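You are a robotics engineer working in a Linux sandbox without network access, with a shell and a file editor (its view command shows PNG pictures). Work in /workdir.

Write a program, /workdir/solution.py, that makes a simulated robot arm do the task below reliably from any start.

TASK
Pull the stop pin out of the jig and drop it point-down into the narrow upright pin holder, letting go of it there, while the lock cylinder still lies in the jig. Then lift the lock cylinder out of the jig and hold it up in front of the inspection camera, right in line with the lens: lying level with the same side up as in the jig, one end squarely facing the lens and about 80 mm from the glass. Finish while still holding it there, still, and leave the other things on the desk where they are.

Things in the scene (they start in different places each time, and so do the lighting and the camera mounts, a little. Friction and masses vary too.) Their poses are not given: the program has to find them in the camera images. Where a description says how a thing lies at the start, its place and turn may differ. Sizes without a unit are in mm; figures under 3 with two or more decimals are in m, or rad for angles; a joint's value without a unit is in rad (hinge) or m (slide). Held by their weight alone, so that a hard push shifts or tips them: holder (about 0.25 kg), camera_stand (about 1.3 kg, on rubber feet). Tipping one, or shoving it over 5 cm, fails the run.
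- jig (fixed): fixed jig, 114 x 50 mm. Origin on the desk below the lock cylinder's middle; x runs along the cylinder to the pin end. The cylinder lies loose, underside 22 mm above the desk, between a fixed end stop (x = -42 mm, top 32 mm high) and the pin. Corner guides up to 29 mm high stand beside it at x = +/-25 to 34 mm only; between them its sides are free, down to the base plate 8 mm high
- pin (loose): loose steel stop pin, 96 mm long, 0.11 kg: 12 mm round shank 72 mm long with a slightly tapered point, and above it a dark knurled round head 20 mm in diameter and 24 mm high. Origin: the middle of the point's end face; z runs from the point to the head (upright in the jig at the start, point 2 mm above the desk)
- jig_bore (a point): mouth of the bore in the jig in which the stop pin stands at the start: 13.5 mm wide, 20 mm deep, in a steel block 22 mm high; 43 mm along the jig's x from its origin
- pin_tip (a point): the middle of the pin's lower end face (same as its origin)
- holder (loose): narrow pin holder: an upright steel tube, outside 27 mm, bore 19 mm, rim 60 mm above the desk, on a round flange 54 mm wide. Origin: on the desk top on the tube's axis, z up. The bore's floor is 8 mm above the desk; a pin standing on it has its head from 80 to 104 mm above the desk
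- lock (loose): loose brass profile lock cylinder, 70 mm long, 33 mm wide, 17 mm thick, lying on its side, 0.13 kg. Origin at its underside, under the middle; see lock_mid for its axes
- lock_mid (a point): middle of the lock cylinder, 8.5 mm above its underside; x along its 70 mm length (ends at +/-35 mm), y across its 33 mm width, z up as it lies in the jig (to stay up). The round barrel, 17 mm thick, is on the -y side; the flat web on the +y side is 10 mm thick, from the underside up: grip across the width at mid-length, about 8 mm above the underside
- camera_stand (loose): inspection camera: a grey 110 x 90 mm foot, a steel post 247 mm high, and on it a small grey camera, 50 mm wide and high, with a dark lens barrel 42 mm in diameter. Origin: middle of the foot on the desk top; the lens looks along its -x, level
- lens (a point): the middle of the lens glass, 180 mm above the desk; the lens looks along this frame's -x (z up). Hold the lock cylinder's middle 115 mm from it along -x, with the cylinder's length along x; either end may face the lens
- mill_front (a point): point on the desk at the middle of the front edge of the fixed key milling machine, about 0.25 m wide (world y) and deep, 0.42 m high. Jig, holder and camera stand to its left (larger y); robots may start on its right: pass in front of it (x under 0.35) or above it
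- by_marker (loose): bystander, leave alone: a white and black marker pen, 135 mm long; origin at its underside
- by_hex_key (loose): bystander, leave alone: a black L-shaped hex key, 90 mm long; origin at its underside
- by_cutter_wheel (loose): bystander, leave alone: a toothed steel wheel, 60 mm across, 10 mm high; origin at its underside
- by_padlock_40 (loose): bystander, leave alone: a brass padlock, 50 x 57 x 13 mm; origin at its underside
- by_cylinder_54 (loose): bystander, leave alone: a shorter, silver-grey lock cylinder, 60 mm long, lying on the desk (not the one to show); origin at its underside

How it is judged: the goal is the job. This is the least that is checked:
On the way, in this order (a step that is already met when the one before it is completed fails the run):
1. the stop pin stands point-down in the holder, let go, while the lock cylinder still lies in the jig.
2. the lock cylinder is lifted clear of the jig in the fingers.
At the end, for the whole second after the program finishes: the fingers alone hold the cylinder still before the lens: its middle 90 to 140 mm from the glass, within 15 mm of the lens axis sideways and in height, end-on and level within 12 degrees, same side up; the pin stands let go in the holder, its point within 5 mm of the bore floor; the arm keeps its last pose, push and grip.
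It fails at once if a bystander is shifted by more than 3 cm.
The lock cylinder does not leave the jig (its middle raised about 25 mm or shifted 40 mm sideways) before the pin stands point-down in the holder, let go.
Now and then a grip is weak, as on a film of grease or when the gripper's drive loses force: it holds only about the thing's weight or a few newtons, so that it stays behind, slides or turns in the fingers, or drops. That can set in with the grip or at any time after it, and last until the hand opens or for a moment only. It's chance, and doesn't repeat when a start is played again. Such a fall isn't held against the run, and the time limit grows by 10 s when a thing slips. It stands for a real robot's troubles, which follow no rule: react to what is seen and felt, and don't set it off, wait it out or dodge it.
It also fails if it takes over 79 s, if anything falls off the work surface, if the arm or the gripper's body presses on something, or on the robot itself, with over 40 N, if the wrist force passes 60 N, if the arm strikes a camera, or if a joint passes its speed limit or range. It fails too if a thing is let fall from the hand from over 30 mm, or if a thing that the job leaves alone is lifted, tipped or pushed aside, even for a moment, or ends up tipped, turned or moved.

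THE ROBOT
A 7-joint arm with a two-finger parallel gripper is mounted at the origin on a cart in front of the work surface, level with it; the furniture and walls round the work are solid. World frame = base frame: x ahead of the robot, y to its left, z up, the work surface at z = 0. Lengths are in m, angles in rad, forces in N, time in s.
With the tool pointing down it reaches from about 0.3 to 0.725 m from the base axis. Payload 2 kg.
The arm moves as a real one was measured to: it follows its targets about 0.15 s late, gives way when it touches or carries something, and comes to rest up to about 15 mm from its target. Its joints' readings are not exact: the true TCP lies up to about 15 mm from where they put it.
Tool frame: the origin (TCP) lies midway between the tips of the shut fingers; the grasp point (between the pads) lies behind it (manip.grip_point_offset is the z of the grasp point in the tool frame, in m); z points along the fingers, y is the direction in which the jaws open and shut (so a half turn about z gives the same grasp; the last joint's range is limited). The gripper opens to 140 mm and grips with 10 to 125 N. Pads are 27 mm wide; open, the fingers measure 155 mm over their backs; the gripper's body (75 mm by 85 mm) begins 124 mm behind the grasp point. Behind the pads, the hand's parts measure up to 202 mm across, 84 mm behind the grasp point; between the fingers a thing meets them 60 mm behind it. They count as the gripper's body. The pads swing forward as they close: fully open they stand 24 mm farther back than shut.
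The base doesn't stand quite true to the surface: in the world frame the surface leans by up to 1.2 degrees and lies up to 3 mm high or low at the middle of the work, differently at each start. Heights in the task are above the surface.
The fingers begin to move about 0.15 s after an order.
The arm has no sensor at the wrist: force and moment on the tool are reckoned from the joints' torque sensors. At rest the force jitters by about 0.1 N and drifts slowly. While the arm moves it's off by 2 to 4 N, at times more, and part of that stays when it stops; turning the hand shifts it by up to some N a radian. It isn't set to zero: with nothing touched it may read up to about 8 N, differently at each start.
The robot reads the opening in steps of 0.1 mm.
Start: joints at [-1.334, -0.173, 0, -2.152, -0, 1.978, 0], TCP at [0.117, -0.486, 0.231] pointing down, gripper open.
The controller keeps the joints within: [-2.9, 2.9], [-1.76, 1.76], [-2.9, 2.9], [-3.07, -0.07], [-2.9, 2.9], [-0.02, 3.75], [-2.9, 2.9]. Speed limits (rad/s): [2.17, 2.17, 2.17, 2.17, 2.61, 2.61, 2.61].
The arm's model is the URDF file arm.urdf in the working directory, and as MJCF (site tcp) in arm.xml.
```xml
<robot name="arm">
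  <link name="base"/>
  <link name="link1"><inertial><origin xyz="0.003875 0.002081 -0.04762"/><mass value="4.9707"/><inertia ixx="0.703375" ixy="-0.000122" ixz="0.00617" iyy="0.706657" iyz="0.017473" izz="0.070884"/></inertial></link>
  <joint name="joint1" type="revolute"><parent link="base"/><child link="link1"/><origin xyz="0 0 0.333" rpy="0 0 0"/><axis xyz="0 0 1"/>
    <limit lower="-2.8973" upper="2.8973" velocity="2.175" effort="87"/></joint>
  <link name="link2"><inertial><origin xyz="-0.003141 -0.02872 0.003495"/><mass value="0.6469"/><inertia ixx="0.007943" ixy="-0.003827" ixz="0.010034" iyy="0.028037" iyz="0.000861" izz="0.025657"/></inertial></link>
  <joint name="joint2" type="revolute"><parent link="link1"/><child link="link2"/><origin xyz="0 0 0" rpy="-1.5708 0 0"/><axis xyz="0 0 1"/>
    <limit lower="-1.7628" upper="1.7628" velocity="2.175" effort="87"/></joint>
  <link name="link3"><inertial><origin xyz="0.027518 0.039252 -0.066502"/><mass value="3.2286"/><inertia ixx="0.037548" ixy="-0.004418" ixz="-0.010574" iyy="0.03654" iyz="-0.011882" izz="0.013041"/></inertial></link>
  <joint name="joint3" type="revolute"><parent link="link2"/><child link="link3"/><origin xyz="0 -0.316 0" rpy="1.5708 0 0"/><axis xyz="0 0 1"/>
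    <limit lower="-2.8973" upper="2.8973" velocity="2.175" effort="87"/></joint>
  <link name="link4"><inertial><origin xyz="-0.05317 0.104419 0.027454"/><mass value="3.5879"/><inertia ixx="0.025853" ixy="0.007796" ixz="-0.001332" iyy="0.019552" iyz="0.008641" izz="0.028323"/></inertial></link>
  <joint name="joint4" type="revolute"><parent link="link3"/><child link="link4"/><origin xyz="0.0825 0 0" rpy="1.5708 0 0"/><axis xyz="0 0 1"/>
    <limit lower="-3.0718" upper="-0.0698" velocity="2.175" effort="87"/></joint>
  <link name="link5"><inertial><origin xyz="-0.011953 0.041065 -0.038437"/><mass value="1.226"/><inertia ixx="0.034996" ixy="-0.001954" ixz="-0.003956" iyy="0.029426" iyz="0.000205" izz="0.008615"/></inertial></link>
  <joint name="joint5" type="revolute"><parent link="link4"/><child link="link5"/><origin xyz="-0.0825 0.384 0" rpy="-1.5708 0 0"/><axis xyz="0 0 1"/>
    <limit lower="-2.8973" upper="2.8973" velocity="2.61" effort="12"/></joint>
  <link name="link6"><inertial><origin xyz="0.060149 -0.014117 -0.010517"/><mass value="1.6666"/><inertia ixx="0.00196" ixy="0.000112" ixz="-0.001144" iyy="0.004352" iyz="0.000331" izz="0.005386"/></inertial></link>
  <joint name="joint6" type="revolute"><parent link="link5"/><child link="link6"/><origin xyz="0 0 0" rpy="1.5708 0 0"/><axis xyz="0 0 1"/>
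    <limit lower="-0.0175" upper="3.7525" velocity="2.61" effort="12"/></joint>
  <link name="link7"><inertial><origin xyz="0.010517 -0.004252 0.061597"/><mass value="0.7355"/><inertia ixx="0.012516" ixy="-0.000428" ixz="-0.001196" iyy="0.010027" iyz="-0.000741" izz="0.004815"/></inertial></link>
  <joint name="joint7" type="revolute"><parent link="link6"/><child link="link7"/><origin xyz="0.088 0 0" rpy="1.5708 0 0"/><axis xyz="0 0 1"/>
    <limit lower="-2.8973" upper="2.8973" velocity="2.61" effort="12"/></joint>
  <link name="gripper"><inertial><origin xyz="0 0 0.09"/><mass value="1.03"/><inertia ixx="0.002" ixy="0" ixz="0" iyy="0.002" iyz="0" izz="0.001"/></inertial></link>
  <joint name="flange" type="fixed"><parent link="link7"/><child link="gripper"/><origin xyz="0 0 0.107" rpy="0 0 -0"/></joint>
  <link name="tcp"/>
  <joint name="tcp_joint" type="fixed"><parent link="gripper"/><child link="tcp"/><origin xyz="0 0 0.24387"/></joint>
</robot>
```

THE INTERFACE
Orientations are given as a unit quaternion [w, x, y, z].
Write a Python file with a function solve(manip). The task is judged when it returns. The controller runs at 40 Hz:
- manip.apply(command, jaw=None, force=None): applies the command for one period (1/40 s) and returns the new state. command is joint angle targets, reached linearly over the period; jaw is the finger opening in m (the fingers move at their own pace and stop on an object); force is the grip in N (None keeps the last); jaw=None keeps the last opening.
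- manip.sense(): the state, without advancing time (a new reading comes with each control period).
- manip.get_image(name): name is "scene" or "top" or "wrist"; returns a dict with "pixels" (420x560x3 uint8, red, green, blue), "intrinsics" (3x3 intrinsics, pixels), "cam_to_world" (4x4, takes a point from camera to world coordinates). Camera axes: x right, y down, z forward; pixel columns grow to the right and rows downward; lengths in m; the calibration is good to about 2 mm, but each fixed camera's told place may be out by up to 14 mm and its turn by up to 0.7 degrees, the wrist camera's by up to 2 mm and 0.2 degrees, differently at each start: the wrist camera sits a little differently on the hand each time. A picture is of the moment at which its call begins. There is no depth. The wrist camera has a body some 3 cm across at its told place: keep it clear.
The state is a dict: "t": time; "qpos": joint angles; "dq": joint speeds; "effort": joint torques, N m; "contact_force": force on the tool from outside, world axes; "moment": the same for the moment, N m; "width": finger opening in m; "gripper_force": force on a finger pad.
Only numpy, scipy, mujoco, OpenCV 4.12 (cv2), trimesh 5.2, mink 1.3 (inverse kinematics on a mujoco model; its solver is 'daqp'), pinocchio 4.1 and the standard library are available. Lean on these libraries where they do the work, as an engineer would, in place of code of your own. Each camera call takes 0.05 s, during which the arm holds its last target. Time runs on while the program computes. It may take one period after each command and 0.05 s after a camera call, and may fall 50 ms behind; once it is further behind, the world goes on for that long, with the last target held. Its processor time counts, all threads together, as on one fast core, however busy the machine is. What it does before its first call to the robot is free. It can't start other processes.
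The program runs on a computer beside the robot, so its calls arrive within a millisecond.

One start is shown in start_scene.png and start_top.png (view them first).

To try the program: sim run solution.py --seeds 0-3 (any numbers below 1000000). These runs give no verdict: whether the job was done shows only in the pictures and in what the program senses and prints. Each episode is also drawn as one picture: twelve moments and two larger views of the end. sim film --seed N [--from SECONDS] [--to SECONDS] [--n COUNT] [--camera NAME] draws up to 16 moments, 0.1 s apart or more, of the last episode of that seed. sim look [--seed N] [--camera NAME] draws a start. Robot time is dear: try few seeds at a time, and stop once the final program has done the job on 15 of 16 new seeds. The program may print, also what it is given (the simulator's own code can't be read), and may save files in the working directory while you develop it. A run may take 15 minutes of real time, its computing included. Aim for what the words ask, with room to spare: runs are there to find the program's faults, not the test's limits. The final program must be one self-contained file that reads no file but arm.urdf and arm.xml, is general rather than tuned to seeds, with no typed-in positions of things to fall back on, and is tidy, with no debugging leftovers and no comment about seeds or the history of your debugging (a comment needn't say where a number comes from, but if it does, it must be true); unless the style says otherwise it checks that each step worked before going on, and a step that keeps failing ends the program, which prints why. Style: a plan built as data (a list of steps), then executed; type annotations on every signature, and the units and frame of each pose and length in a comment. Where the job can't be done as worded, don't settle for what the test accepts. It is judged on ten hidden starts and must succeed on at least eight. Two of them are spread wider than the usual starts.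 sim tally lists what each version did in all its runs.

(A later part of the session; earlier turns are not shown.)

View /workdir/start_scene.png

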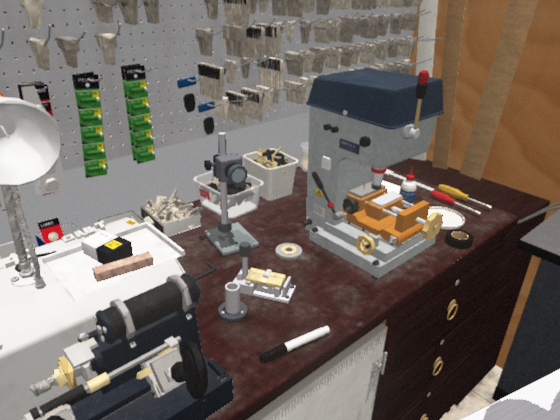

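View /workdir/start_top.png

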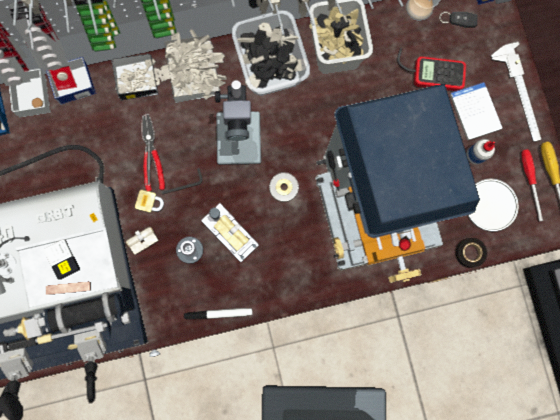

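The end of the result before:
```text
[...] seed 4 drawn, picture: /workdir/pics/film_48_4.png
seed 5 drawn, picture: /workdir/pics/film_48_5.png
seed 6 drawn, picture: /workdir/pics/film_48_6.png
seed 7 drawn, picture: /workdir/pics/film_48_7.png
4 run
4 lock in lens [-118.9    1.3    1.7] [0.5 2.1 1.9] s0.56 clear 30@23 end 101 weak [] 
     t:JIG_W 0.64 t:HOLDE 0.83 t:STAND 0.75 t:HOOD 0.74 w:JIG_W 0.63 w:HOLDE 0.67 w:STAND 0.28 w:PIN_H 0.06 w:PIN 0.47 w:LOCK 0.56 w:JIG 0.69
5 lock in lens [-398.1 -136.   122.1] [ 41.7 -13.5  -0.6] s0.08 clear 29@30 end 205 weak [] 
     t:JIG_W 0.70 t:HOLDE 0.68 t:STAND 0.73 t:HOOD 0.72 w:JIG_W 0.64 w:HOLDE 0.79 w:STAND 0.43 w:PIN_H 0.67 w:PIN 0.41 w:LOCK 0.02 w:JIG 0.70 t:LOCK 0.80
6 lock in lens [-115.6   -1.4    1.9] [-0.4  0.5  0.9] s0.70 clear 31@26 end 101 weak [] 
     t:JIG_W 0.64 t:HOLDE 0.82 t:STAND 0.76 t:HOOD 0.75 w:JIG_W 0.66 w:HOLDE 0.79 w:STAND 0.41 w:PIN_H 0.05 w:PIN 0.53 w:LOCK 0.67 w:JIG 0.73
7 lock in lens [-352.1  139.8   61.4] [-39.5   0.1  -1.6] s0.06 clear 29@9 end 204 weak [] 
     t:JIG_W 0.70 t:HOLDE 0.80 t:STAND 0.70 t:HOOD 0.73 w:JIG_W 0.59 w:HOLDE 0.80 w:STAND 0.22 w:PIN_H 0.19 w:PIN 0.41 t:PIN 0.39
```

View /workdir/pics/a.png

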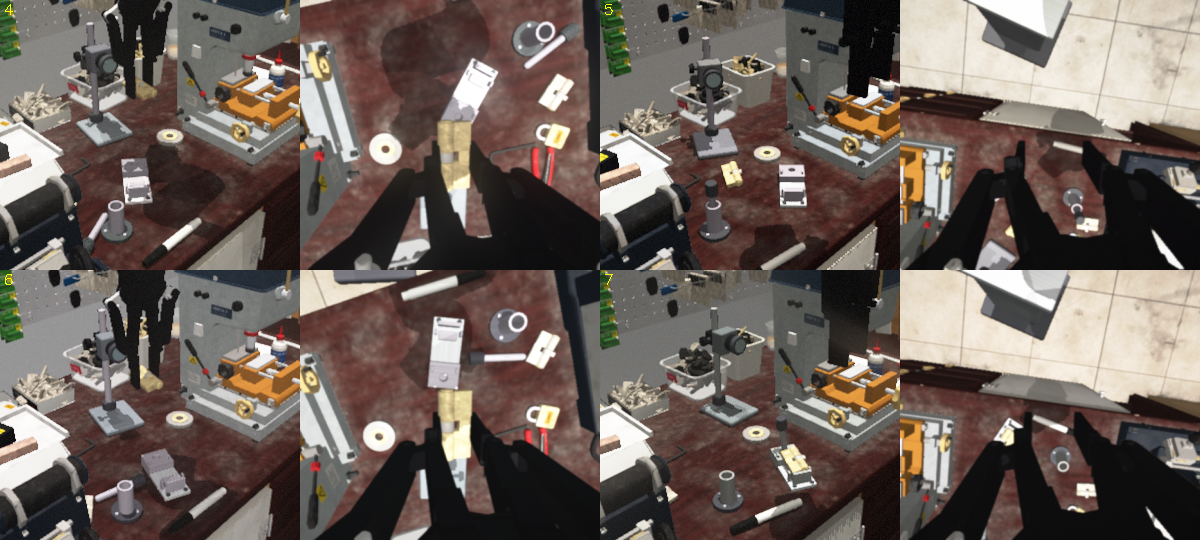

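```bash
cd /workdir; wc solution.py; grep -c "^class" solution.py; for a in "4 17 19" "6 20 22" "7 17 30" "5 35 50"; do python dev/show.py $a | head -n -1; cp pics/a.png "pics/t_${a%% *}.png"; done; python dev/show.py 5 0 14; python -c "
import cv2,numpy as np
cv2.imwrite('pics/a.png',np.vstack([cv2.imread('pics/t_%d.png'%k) for k in (4,6,7,5)]+[cv2.imread('pics/a.png')]))"
```

View /workdir/pics/a.png

```text
 1154  7755 62940 solution.py
15
fit 18.6 wrist PIN_HEAD 0.06 [574.9 260.9   3.2] [-0.7  0.8] tool [ 31.3 161.1 149.6] [-0.6 -0.8] w44.0
best 18.6 wrist PIN_HEAD 0.55 [440.7 367.4   8. ] [-3.1 -5.3] tool [-23.5  -1.2 144.6] [-5.9  3. ] w44.0
fit 18.8 wrist LOCK 0.76 [537.4 276.9  30.8] [0.5 0.3] tool [  8.3 127.4 122. ] [0.2 0.3] w44.0
fit 21.2 wrist PIN_HEAD 0.05 [524.2 255.7   4.6] [1.9 0.3] tool [  4.1 131.8 136.3] [2.5 0.8] w44.0
best 21.2 wrist PIN_HEAD 0.54 [444.3 364.    8.9] [-3.4 -5.9] tool [ -3.5  -2.6 131.9] [-5.3  3.1] w44.0
fit 21.4 wrist LOCK 0.67 [481.6 261.4  33.6] [0.  0.1] tool [-28.1 103.7 106.9] [ 0.9 -0.1] w44.0
fit 18.6 wrist PIN_HEAD 0.33 [520.1 169.5   4.3] [-1.5  2.9] tool [-30.3  53.4 149.7] [ 2.  -3.1] w44.0
best 18.6 wrist PIN_HEAD 0.19 [463.3 326.4   7.6] [-0.9 -8.1] tool [   5.1 -109.8  147.2] [-3.4  6.5] w44.0
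best 21.8 top HOLDER 0.80 [464.6 325.7 -23.9] [-0.4 -0.8] tool [  23.  -475.5  324.9] [-0.1  0.9] w44.0
best 21.8 scene HOLDER 0.77 [467.  322.3  -1.5] [-0.4 -1.1] tool [  26.2 -472.9  303.1] [0.  1.2] w44.0
best 21.8 top PIN 0.39 [436.8 166.6  26.7] [ 55.8 -11.1] tool [102.6  80.5 274.7] [47.1 32. ] w44.0
fit 36.8 wrist LOCK 0.02 [515.9 181.1  30.2] [-0.3 -0.4] tool [-59.8 121.2 134.2] [ 0.2 -0.1] w60.0
fit 36.8 scene LOCK 0.03 [516.9 180.8  31. ] [-0.5 -0.3] tool [-58.7 121.2 133.4] [ 0.  -0.2] w60.0
best 40.2 top HOLDER 0.68 [484.2 365.5  -0. ] [2.6 2. ] tool [  30.2 -519.4  300.9] [ 2.  -2.6] w60.0
best 40.2 scene HOLDER 0.70 [487.5 364.7  -1.8] [-0.1 -0.5] tool [  33.7 -520.1  302.5] [0.1 0.6] w60.0
best 40.2 top LOCK 0.80 [617.9 265.3  11. ] [-0.9 -2.1] tool [307.6  60.6 290.8] [-1.6  1.5] w60.0
best  0.1 top JIG_WITH_PIN 0.70 [512.9 185.9  -0. ] [-0.5 -0.1] tool [-559.7 -542.2  231.3] [-0.2  0.5] w140.0
best  0.1 top HOLDER 0.83 [482.7 366.6  -0. ] [ 0.3 -0.3] tool [-742.4 -555.2  231.7] [ 0.2 -0.2] w140.0
best  0.1 top STAND 0.73 [750.1 241.3  -0. ] [-0.8 -0.9] tool [-557.9 -785.8  231.2] [0.5 1. ] w140.0
best  0.1 top JIG_WITH_PIN 0.71 [513.1 185.6   6.9] [-2.5  0.4] tool [-559.4 -542.3  224.3] [-1.1  2.4] w140.0
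best  0.1 top HOLDER 0.83 [474.3 371.3 -27.3] [ 0.8 -0.6] tool [-748.8 -548.2  259. ] [ 0.6 -0.7] w140.0
best  0.1 top STAND 0.74 [748.4 241.8 -15.8] [-0.3 -0.8] tool [-558.7 -784.2  247. ] [0.6 0.5] w140.0
best  0.9 scene JIG_WITH_PIN 0.58 [520.9 189.7   1.7] [-0.2 -0.6] tool [-561.4 -550.9  229.5] [0.4 0.3] w140.0
best  0.9 scene HOLDER 0.82 [490.4 363.4  -5.2] [ 0.1 -0.9] tool [-737.5 -562.   236.9] [0.8 0.1] w140.0
best  0.9 scene STAND 0.63 [755.2 241.9  -2.2] [-0.3 -0.7] tool [-557.2 -790.9  233.4] [0.5 0.5] w140.0
best  0.1 top HOOD 0.72 [634.3 -31.9   0. ] [0. 0.] tool [-319.6 -609.1  230.7] [-0.1 -0. ] w140.0
best  6.5 wrist JIG_WITH_PIN 0.68 [522.6 173.8  10.6] [-1.5  0.2] tool [-129.9   59.5  190.4] [-0.2 -1.5] w100.0
best  6.5 wrist HOLDER 0.79 [482.7 365.7  -3.3] [-0.3  0.4] tool [ 38.8 -16.1 197.6] [ 0.4 -1.4] w100.0
best  6.5 wrist STAND 0.43 [753.1 241.   -0.3] [-0.6 -0.2] tool [-15.9 276.4 189.6] [-0.  -1.6] w100.0
best 10.1 wrist JIG_WITH_PIN 0.65 [516.1 188.5   0.2] [-0.3 -0.3] tool [-136.   121.9  217.3] [19.7 -0.2] w100.0
best 10.1 wrist HOLDER 0.79 [487.9 366.4 -14.1] [-0.6  1.1] tool [-211.9  -45.1  206.3] [19.  -1.4] w100.0
best 10.1 wrist STAND 0.77 [757.2 242.3  -1.3] [-0.5 -0.7] tool [ 67.2   6.5 296.6] [19.5  0.1] w100.0
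best  0.1 top HOOD 0.75 [637.9 -29.5  -0.6] [-0.4 -0.3] tool [ 27.1 298.9 277.2] [19.5 -0.1] w140.0
fit 10.2 wrist PIN_HEAD 0.67 [553.8 162.    2.4] [-0.4 -0.7] tool [-95.4 135.8 230.6] [19.6  0.2] w100.0
best 13.5 wrist JIG_WITH_PIN 0.64 [516.7 184.   -0. ] [-0.3 -0.5] tool [-20.  -38.4 116.4] [-0.   0.1] w44.0
best 13.5 wrist PIN_HEAD 0.69 [553.4 161.3   1.8] [-0.7 -0.3] tool [ -0.9   0.9 114.8] [-0.2 -0.3] w44.0
[  4.3   9.7   2.3  -3.3  18.    1.2 -20.9  -1.    0.8  -0.   -0.2  -0.8  -0.4   1.4  -5.2  -6.7  -1.6   0.1  -6.9  -0.9   8.6  -6.6   7.9   9.8   3.3  -0.6  -4.1   5.3]
```

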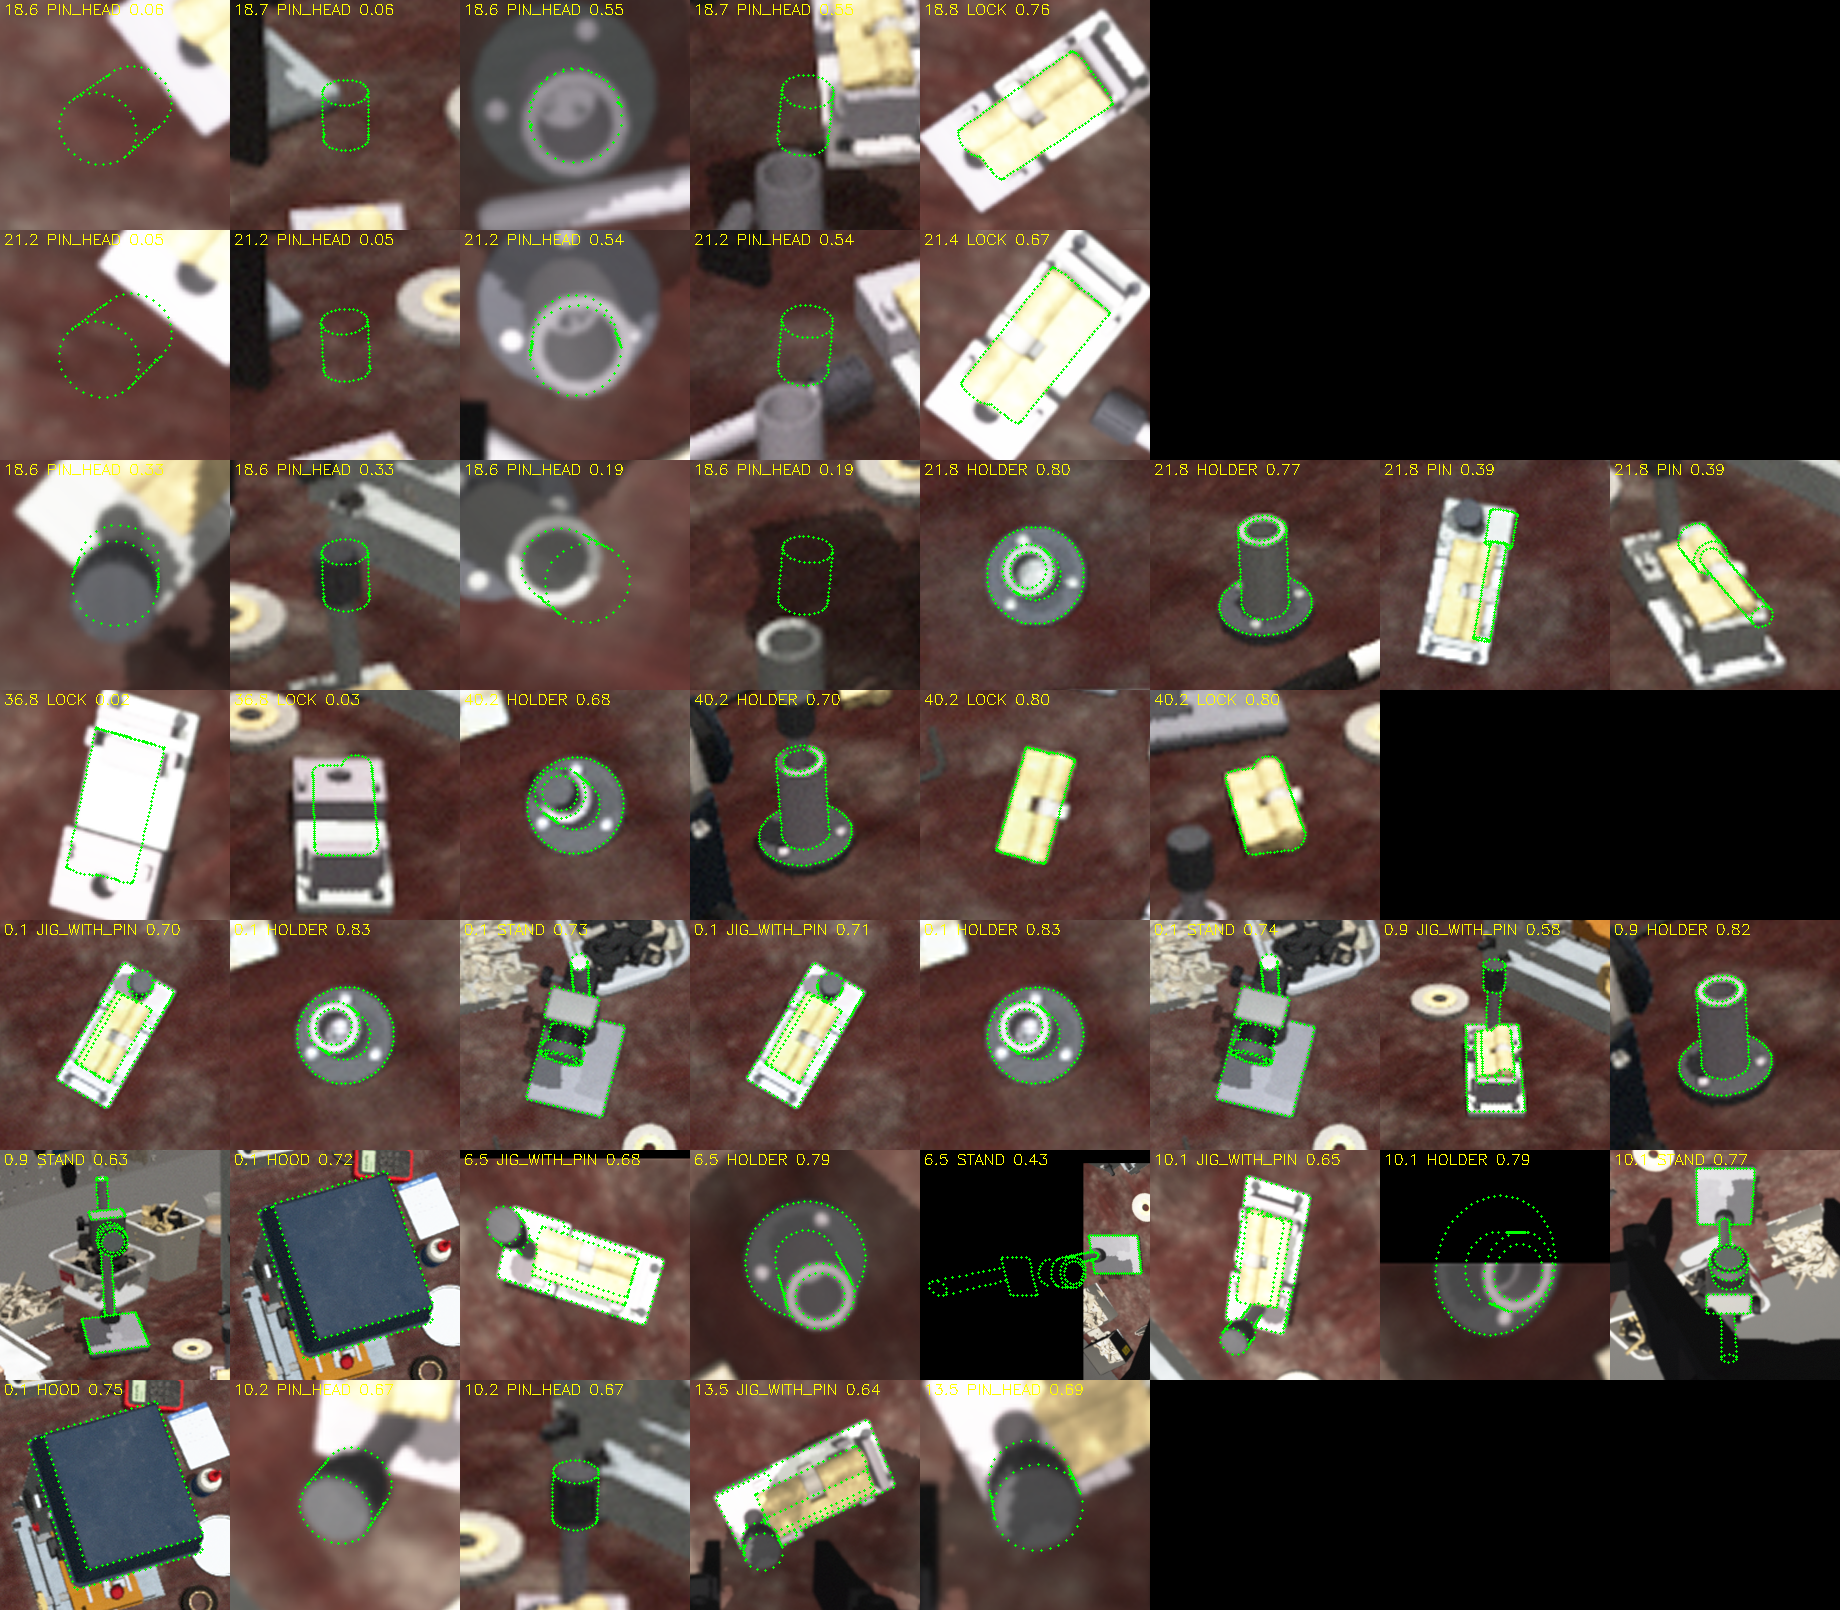

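```bash
cd /workdir; python - <<'E'
import sys;sys.path.insert(0,'dev');from ed import *
e=Ed()
e.rep('[0.012] * 7','[0.015] * 7');e.rep("surprise > 60","surprise > 100")
e.rep('''    def slide(self''','''    def is_dark_grey(self, points: Array) -> bool:
        """Whether the picture is dark and colourless at most of these points (m, world frame)."""
        brightness, redness, _ = self.sample(self.colours, self.project(points)[:, None])[:, 0].T
        return bool(np.mean((brightness < 175) & (redness <= 0.15 * brightness)) > 0.75)

    def slide(self''')
e.rep('''    lying: Pose  # frame on the desk under its middle, with x along it: how it lies after a fall
''','''    lying: Pose  # frame on the desk under its middle, with x along it: how it lies after a fall
    length_axis: int  # of its own frame
''')
e.between("STOP_PIN = Item","\n\nclass Option",'''STOP_PIN = Item("pin", PIN, handle=(0, 0, 0.084), width=0.020, opening=0.044, depth=0.020,
                in_jig=PIN_IN_JIG, lying=pose((-0.048, 0, 0.0057), pitch=1.512), length_axis=2)
CYLINDER = Item("lock cylinder", LOCK, handle=(0, 0, -0.001), width=0.033, opening=0.056, depth=0.015,
                in_jig=LOCK_IN_JIG, lying=pose((0, 0, 0.0085)), length_axis=0)
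''')
e.between("    def search(self","    def grasp(",'''    def locate(self, item: Item, in_place: Callable[[Sequence[View]], bool]) -> None:
        """Unless `in_place` sees the item where it belongs, move the arm out of the way and search the desk for it."""
        self.resting = item.in_jig
        if in_place(self.views("wrist", "scene")):
            return
        for stop in (LEFT_OF_MILL, RIGHT_OF_MILL):
            self.arm.move(stop, 0.6, rest=0)
        top, scene = self.shoot("top"), self.shoot("scene")
        self.arm.move(LEFT_OF_MILL, 0.6, rest=0)
        if not self.pin_placed:
            self.estimate.loosen("holder")
            for shot in (top, scene):
                self.sight(shot, "holder", HOLDER, 15)
        if not in_place([top.view, scene.view]):
            self.set_rest_pose(self.search(item, top.view, scene.view))

    def search(self, item: Item, top: View, scene: View) -> Pose:
        """World pose of a fallen item, looked for where the top picture has changed since the start."""
        top.keep_changes(self.first_top.view)
        desk, area = self.estimate.desk(), ((0.4, 0.7), (0.12, 0.42), 0.15)  # m, world frame
        flat = [top.slide(item.shape, desk @ spot @ item.lying, 40) for spot in grid(*area, np.pi)]
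        starts = [(match, item.lying) for match in sorted(flat, key=lambda m: -m.score)[:5]]
        if item is STOP_PIN:
            upright = max((top.slide(PIN_HEAD, desk @ spot, 40) for spot in grid(*area, 0)), key=lambda m: m.score)
            starts.append((upright, np.eye(4)))
        fits = []
        for match, attitude in starts:  # it may lie on something, or lean against it
            spot = match.pose @ np.linalg.inv(attitude)  # world frame
            nearer = unit(top.camera[:3, 3] - spot[:3, 3])
            guesses = [moved(spot, height * nearer, slope * spot[:3, 1]) @ attitude
                       for height in np.arange(0, 0.045, 0.007) for slope in np.arange(-0.6, 0.7, 0.15)
                       if abs(slope) < 0.01 + 30 * height]
            fits.append(best_fit([top, scene], item.shape, guesses, loose(0.005, 0.001, 0.03, 0.1)))
        found = max(fits, key=lambda m: m.score)
        if score([top], item.shape, found.pose) < GLIMPSED:
            raise StepFailed(f"the top camera does not show where the {item.name} fell")
        return found.pose

''')
e.between("        expected, wrist = self.rest_pose()","        self.arm.set_jaws(0)",'''        expected, wrist = self.rest_pose(), self.shoot("wrist")
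        if not in_jig:
            guess = wrist.view.slide(item.shape, expected, 12).pose
            match = fit([wrist.view], item.shape, guess, loose(0.005, 0.0002, 0.005, 0.05))
            self.set_rest_pose(match.pose)
        elif item is STOP_PIN:
            self.sight(wrist, "jig", JIG_WITH_PIN, 15)
            match = standing_pin([wrist.view], self.rest_pose(), 0.08)
        else:
            self.sight(wrist, "jig", JIG, 15)
            match = wrist.view.find(LOCK, [self.rest_pose()], 8, loose(0.003, 0.0005, 0.003, 0.05))
            self.set_rest_pose(match.pose)
        if match.score < GLIMPSED:
            raise Lost(f"the wrist camera does not show the {item.name}")
        was, now = (carry(at, item.handle) for at in (expected, self.rest_pose()))  # m, world frame
        grasp = pose(now, turn_between(expected, self.rest_pose())[2]) @ pose(-was) @ grasp
        if self.arm.lower(grasp, 0.08, 7):
            if self.arm.tool[2, 3] - grasp[2, 3] > 0.005:
                raise Lost(f"the fingers met something on the way down to the {item.name}")
            self.arm.move(moved(self.arm.tool, 0.002 * UP))
        self.held = squared_up(item, np.linalg.inv(self.arm.tool) @ match.pose)
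''')
e.between("    def pin_in_holder","    def over_holder",'''    def pin_in_holder(self, views: Sequence[View]) -> bool:
        self.pin_placed = pin_stands(views, self.estimate.thing("holder") @ PIN_IN_HOLDER, 0.1)
        return self.pin_placed

    def find_pin(self) -> None:
        self.back_off(STOP_PIN)
        self.locate(STOP_PIN, lambda views: pin_stands(views, self.rest_pose(), 0.08) or self.pin_in_holder(views))

''')
e.rep('''        self.pin_placed = self.pin_in_holder(self.views("wrist", "scene"))
        if not self.pin_placed:
''','''        if not self.pin_in_holder(self.views("wrist", "scene")):
''')
e.between('''        self.arm.set_jaws(item.opening)
        self.arm.move(moved(self.arm.tool, max''','''
    # -- the pin''','''        if self.arm.opening < STOP_PIN.opening - 0.002:
            self.arm.set_jaws(item.opening)
        if self.arm.tool[2, 3] < CLEAR_HEIGHT - 0.005:
            self.arm.move(moved(self.arm.tool, (CLEAR_HEIGHT - self.arm.tool[2, 3]) * UP), 0.25)
''')
e.rep("PAD_HALF_WIDTH = 0.0135  # m\n","PAD_HALF_WIDTH = 0.0135  # m\nCLEAR_HEIGHT = 0.135  # m, world z of the TCP: over the pin, wherever it stands\n")
e.rep("(0.13 - grasp[2, 3])","(CLEAR_HEIGHT - grasp[2, 3])");e.rep("CYLINDER, 0.13 - self","CYLINDER, CLEAR_HEIGHT - self")
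e.between("    def find_lock","    def on_show",'''    def lock_in_jig(self, views: Sequence[View]) -> bool:
        match = fit(views, LOCK, self.rest_pose(), loose(0.001, 0.0005, 0.005, 0.02))
        return bool(match.score > SEEN and np.linalg.norm((match.pose - self.rest_pose())[:3, 3]) < 0.004)

    def find_lock(self) -> None:
        self.back_off(CYLINDER)
        self.locate(CYLINDER, self.lock_in_jig)

''')
e.rep('''class Job:''','''def standing_pin(views: Sequence[View], upright: Pose, lean: float) -> Match:
    """The pin, by its head, where it stands within `lean` (rad) of the world pose `upright`."""
    leans = itertools.product(np.linspace(-lean, lean, 9), repeat=2)
    guesses = [moved(upright, (0, 0, 0), (x, y, 0)) for x, y in leans if np.hypot(x, y) < 1.1 * lean]
    return best_fit(views, PIN_HEAD, guesses, loose(0.0005, 0.001, 0.02, 0))


def pin_stands(views: Sequence[View], upright: Pose, lean: float) -> bool:
    """Whether every view shows the head of such a pin; to one view alone, the holder's rim can look like it."""
    at = standing_pin(views, upright, lean).pose
    core = carry(at, (PIN_HEAD.points + STOP_PIN.handle) / 2)  # m, world frame
    return all(view.is_dark_grey(core) and view.slide(PIN_HEAD, at, 1).score > 0.2 for view in views)


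def squared_up(item: Item, held: Pose) -> Pose:
    """The item's pose (tool frame) once the closing pads have centred it and turned it flat against them."""
    length = held[:3, item.length_axis]
    turned = moved(held, (0, 0, 0), np.cross(length, unit(length * (1, 0, 1))))
    return moved(turned, carry(held, item.handle) * (1, 0, 1) - carry(turned, item.handle))


class Job:''')
e.rep('''target: Pose, speed: float) -> None:
        """Move the held item's tool to `target` (world frame) at up to `speed` (m/s), stopping if it drops."""
        if self.arm.move(target, speed, rest=0.35,''','''target: Pose, speed: float, rest: float = 0.3) -> None:
        """Move the tool to `target` (world frame) at up to `speed` (m/s), stopping if the item drops."""
        if self.arm.move(target, speed, rest,''')
e.rep("moved(start, height * up), 0.2)","moved(start, height * up), 0.25, rest=0)")
e.between('        over = self.over_holder(self.arm.tool, self.held, RIM_HEIGHT + 0.008)','            self.estimate.loosen("holder")\n            raise StepFailed("the pin met','''        over = self.over_holder(self.arm.tool, self.held, PIN_CARRY_HEIGHT)
        self.carry_to(STOP_PIN, over, 0.08, rest=0.15)
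        self.arm.home_in(self.held[:3, 3], 0.0008)
        self.arm.lower(self.over_holder(over, self.held, PIN_IN_HOLDER[2, 3] - 0.003), 0.08, 6)
        if not self.holding(STOP_PIN):
            raise Lost("the pin slipped out of the fingers")
        height = (np.linalg.inv(self.estimate.thing("holder")) @ self.arm.tool @ self.held)[2, 3]  # m, holder frame
        if height > RIM_HEIGHT - 0.02:
            self.carry_to(STOP_PIN, over, 0.1)
''')
e.rep("for height in (RIM_HEIGHT + 0.027, 0.008))","for height in (PIN_CARRY_HEIGHT, 0.008))")
e.rep("RIM_HEIGHT = 0.060  # m, holder frame\n","RIM_HEIGHT = 0.060  # m, holder frame\nPIN_CARRY_HEIGHT = 0.085  # m, holder frame: of the pin's point\n")
e.rep("turned = moved(self.arm.tool, (0, 0, 0), spin * UP)","turned = moved(self.kinematics.tool(self.arm.planned), (0, 0, 0), spin * UP)")
e.save()
E
cat > dev/t9.py <<'E'
import sys,pickle;sys.path[:0]=['.','dev']
from solution import *;from viz import *
for sd in sys.argv[1:]:
    L=pickle.load(open('data/r%s.pkl'%sd,'rb'));K=Kinematics();E=Estimate(K);E.state=L['state'];ims=L['ims']
    def V(im): q=im['s']['qpos'];return View(im,E.camera(im['name'],im['cam_to_world'],q),hand_blockers(K.tool(q+E.joint_errors),im['s']['width']))
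    for a,b in zip(ims,ims[1:]):
        if b['name']=='scene' and a['name']!='scene' and a['s']['width']>.04 and b['s']['t']-a['s']['t']<1.2:
            vs=[V(a),V(b)];o='%s %4.1f %5s'%(sd,a['s']['t'],a['name'])
            for n,P,l in(('jig',PIN_IN_JIG,.08),('holder',PIN_IN_HOLDER,.1)):
                m=standing_pin(vs,E.thing(n)@P,l);core=carry(m.pose,(PIN_HEAD.points+STOP_PIN.handle)/2);o+=' | %s %d %.2f'%(n,pin_stands(vs,E.thing(n)@P,l),m.score)
                for v in vs: br,r,_=v.sample(v.colours,v.project(core)[:,None])[:,0].T;o+=' (%5.2f b%3.0f r%5.2f)'%(v.slide(PIN_HEAD,m.pose,1).score,np.percentile(br,75),np.percentile(r/(br+1e-6),75))
            print(o)
E
python dev/t9.py 0 1 2 3 4 5 6 7 19
```

```text
0  0.1   top | jig 1 0.60 ( 0.58 b115 r-0.07) ( 0.65 b 76 r 0.01) | holder 0 0.43 ( 0.77 b134 r-0.05) ( 0.15 b 66 r 0.60)
0  9.9 wrist | jig 1 0.59 ( 0.61 b 73 r-0.04) ( 0.52 b 57 r 0.03) | holder 0 0.51 ( 0.77 b147 r-0.02) ( 0.12 b 69 r 0.47)
0 17.0 wrist | jig 1 0.59 ( 0.64 b129 r-0.04) ( 0.58 b 58 r 0.03) | holder 0 0.24 ( 0.15 b 26 r-0.00) ( 0.12 b 70 r 0.49)
0 25.3 wrist | jig 1 0.60 ( 0.66 b 76 r-0.04) ( 0.53 b 58 r 0.01) | holder 0 0.17 ( 0.12 b 25 r 0.00) ( 0.13 b 70 r 0.51)
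0 31.0 wrist | jig 1 0.59 ( 0.64 b133 r-0.04) ( 0.55 b 59 r 0.02) | holder 0 0.22 ( 0.14 b 25 r 0.00) ( 0.11 b 71 r 0.47)
0 36.6 wrist | jig 1 0.58 ( 0.63 b136 r-0.04) ( 0.53 b 59 r 0.03) | holder 0 0.18 ( 0.13 b 25 r-0.00) ( 0.12 b 70 r 0.51)
0 50.6 wrist | jig 0 0.13 ( 0.21 b159 r-0.01) ( 0.03 b 72 r 0.56) | holder 1 0.59 ( 0.68 b130 r-0.04) ( 0.44 b 62 r-0.00)
0 50.7 wrist | jig 0 0.15 ( 0.23 b159 r-0.01) ( 0.04 b 72 r 0.56) | holder 1 0.58 ( 0.68 b130 r-0.04) ( 0.44 b 62 r 0.00)
1  0.1   top | jig 1 0.56 ( 0.54 b119 r-0.10) ( 0.60 b 74 r-0.06) | holder 0 0.49 ( 0.85 b131 r-0.06) ( 0.22 b219 r 0.08)
1  9.9 wrist | jig 1 0.68 ( 0.74 b141 r 0.03) ( 0.58 b 71 r-0.06) | holder 0 0.50 ( 0.68 b117 r 0.05) ( 0.27 b220 r 0.09)
1 24.4 wrist | jig 0 0.15 ( 0.14 b 84 r 0.88) ( 0.18 b167 r 0.01) | holder 1 0.64 ( 0.68 b 78 r 0.00) ( 0.50 b 59 r-0.06)
1 24.5 wrist | jig 0 0.15 ( 0.14 b 83 r 0.88) ( 0.19 b170 r 0.00) | holder 1 0.64 ( 0.69 b 79 r 0.01) ( 0.50 b 59 r-0.05)
2  0.1   top | jig 1 0.57 ( 0.60 b104 r-0.08) ( 0.63 b 73 r-0.04) | holder 0 0.39 ( 0.79 b146 r-0.02) ( 0.11 b 57 r 1.07)
2 10.1 wrist | jig 1 0.52 ( 0.58 b 69 r-0.03) ( 0.41 b 54 r-0.03) | holder 0 0.06 ( 0.00 b  0 r 0.00) ( 0.11 b 56 r 1.06)
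2 24.8 wrist | jig 0 0.15 ( 0.15 b 84 r 0.51) ( 0.20 b198 r 0.47) | holder 1 0.73 ( 0.75 b149 r-0.04) ( 0.65 b 83 r-0.04)
2 24.9 wrist | jig 0 0.14 ( 0.14 b 84 r 0.51) ( 0.16 b198 r 0.48) | holder 1 0.76 ( 0.79 b151 r-0.04) ( 0.64 b 83 r-0.04)
3  0.1   top | jig 1 0.63 ( 0.71 b110 r-0.07) ( 0.58 b 75 r-0.03) | holder 0 0.36 ( 0.73 b193 r 0.00) ( 0.06 b 58 r 0.82)
3  9.9 wrist | jig 1 0.56 ( 0.60 b 62 r-0.01) ( 0.50 b 43 r-0.02) | holder 0 0.52 ( 0.80 b118 r 0.06) ( 0.11 b 56 r 0.87)
3 19.8 wrist | jig 1 0.58 ( 0.65 b 62 r-0.01) ( 0.46 b 43 r-0.03) | holder 0 0.17 ( 0.25 b176 r 0.06) ( 0.11 b 60 r 0.80)
3 32.6 wrist | jig 0 0.14 ( 0.17 b249 r 0.02) ( 0.12 b121 r 0.70) | holder 1 0.52 ( 0.54 b 62 r-0.01) ( 0.50 b 43 r-0.03)
3 32.7 wrist | jig 0 0.13 ( 0.17 b249 r 0.02) ( 0.11 b127 r 0.70) | holder 1 0.53 ( 0.55 b 62 r-0.01) ( 0.51 b 43 r-0.02)
4  0.1   top | jig 1 0.55 ( 0.61 b122 r-0.13) ( 0.55 b 72 r 0.02) | holder 0 0.45 ( 0.80 b228 r 0.00) ( 0.27 b 84 r 0.48)
4  9.2 wrist | jig 1 0.66 ( 0.73 b129 r-0.03) ( 0.53 b 64 r 0.02) | holder 0 0.22 ( 0.01 b  0 r 0.00) ( 0.32 b 77 r 0.48)
4 18.6 wrist | jig 0 0.13 ( 0.12 b 87 r 0.79) ( 0.16 b 69 r 0.70) | holder 0 0.52 ( 0.77 b141 r 0.06) ( 0.19 b 73 r 0.49)
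4 18.8 wrist | jig 0 0.14 ( 0.13 b 73 r 0.89) ( 0.17 b 97 r 0.48) | holder 0 0.54 ( 0.77 b119 r 0.06) ( 0.24 b 71 r 0.47)
5  0.1   top | jig 1 0.61 ( 0.70 b121 r-0.03) ( 0.52 b 54 r 0.02) | holder 0 0.38 ( 0.74 b200 r 0.03) ( 0.08 b 56 r 1.01)
5 10.2 wrist | jig 1 0.67 ( 0.74 b137 r 0.01) ( 0.54 b 51 r 0.01) | holder 0 0.40 ( 0.44 b137 r 0.09) ( 0.07 b 42 r 0.98)
5 25.1 wrist | jig 0 0.12 ( 0.15 b 84 r 0.51) ( 0.02 b 85 r 0.60) | holder 1 0.72 ( 0.75 b 68 r 0.02) ( 0.66 b 34 r 0.02)
5 25.2 wrist | jig 0 0.12 ( 0.16 b 86 r 0.50) ( 0.01 b 84 r 0.59) | holder 1 0.71 ( 0.72 b 69 r 0.02) ( 0.64 b 35 r 0.02)
5 36.8 wrist | jig 0 0.10 ( 0.09 b121 r 0.50) ( 0.19 b 79 r 0.77) | holder 1 0.71 ( 0.72 b100 r 0.02) ( 0.62 b 39 r 0.03)
5 40.2   top | jig 0 0.30 ( 0.52 b240 r 0.01) ( 0.13 b 86 r 0.44) | holder 1 0.63 ( 0.58 b118 r-0.03) ( 0.75 b 67 r 0.02)
6  0.1   top | jig 1 0.67 ( 0.65 b129 r-0.00) ( 0.67 b 72 r 0.11) | holder 0 0.38 ( 0.75 b214 r 0.02) ( 0.08 b 82 r 0.44)
6  9.7 wrist | jig 1 0.73 ( 0.79 b140 r 0.01) ( 0.66 b 70 r 0.11) | holder 0 0.54 ( 0.80 b120 r 0.04) ( 0.09 b 76 r 0.41)
6 21.2 wrist | jig 0 0.11 ( 0.14 b 76 r 0.85) ( 0.11 b 68 r 0.83) | holder 0 0.52 ( 0.79 b135 r 0.04) ( 0.09 b 83 r 0.44)
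6 21.4 wrist | jig 0 0.12 ( 0.15 b 76 r 0.85) ( 0.09 b 69 r 0.81) | holder 0 0.49 ( 0.76 b159 r 0.05) ( 0.09 b 83 r 0.43)
7  0.1   top | jig 1 0.62 ( 0.75 b121 r-0.07) ( 0.50 b 61 r 0.08) | holder 0 0.37 ( 0.65 b229 r-0.04) ( 0.11 b 56 r 0.90)
7  9.1 wrist | jig 1 0.67 ( 0.71 b 86 r-0.01) ( 0.58 b 44 r 0.07) | holder 0 0.21 ( 0.25 b168 r 0.02) ( 0.17 b 54 r 0.90)
7 18.6 wrist | jig 1 0.64 ( 0.69 b102 r-0.01) ( 0.51 b 54 r 0.05) | holder 0 0.19 ( 0.26 b129 r 0.01) ( 0.09 b 33 r 0.77)
7 21.8   top | jig 1 0.52 ( 0.64 b113 r-0.08) ( 0.48 b 60 r 0.06) | holder 0 0.37 ( 0.65 b228 r-0.04) ( 0.12 b 55 r 0.91)
19  0.1   top | jig 1 0.59 ( 0.63 b112 r-0.06) ( 0.64 b 68 r-0.04) | holder 0 0.35 ( 0.75 b234 r-0.02) ( 0.07 b 81 r 0.67)
19  9.9 wrist | jig 1 0.73 ( 0.78 b119 r-0.03) ( 0.61 b 65 r-0.04) | holder 0 0.45 ( 0.67 b129 r 0.00) ( 0.13 b106 r 0.30)
19 23.6 wrist | jig 0 0.15 ( 0.00 b 18 r 0.02) ( 0.24 b 66 r 0.82) | holder 1 0.61 ( 0.66 b 72 r-0.03) ( 0.57 b 50 r-0.04)
19 23.7 wrist | jig 0 0.13 ( 0.00 b 18 r 0.02) ( 0.21 b 66 r 0.85) | holder 1 0.61 ( 0.65 b 72 r-0.03) ( 0.54 b 48 r-0.06)
```

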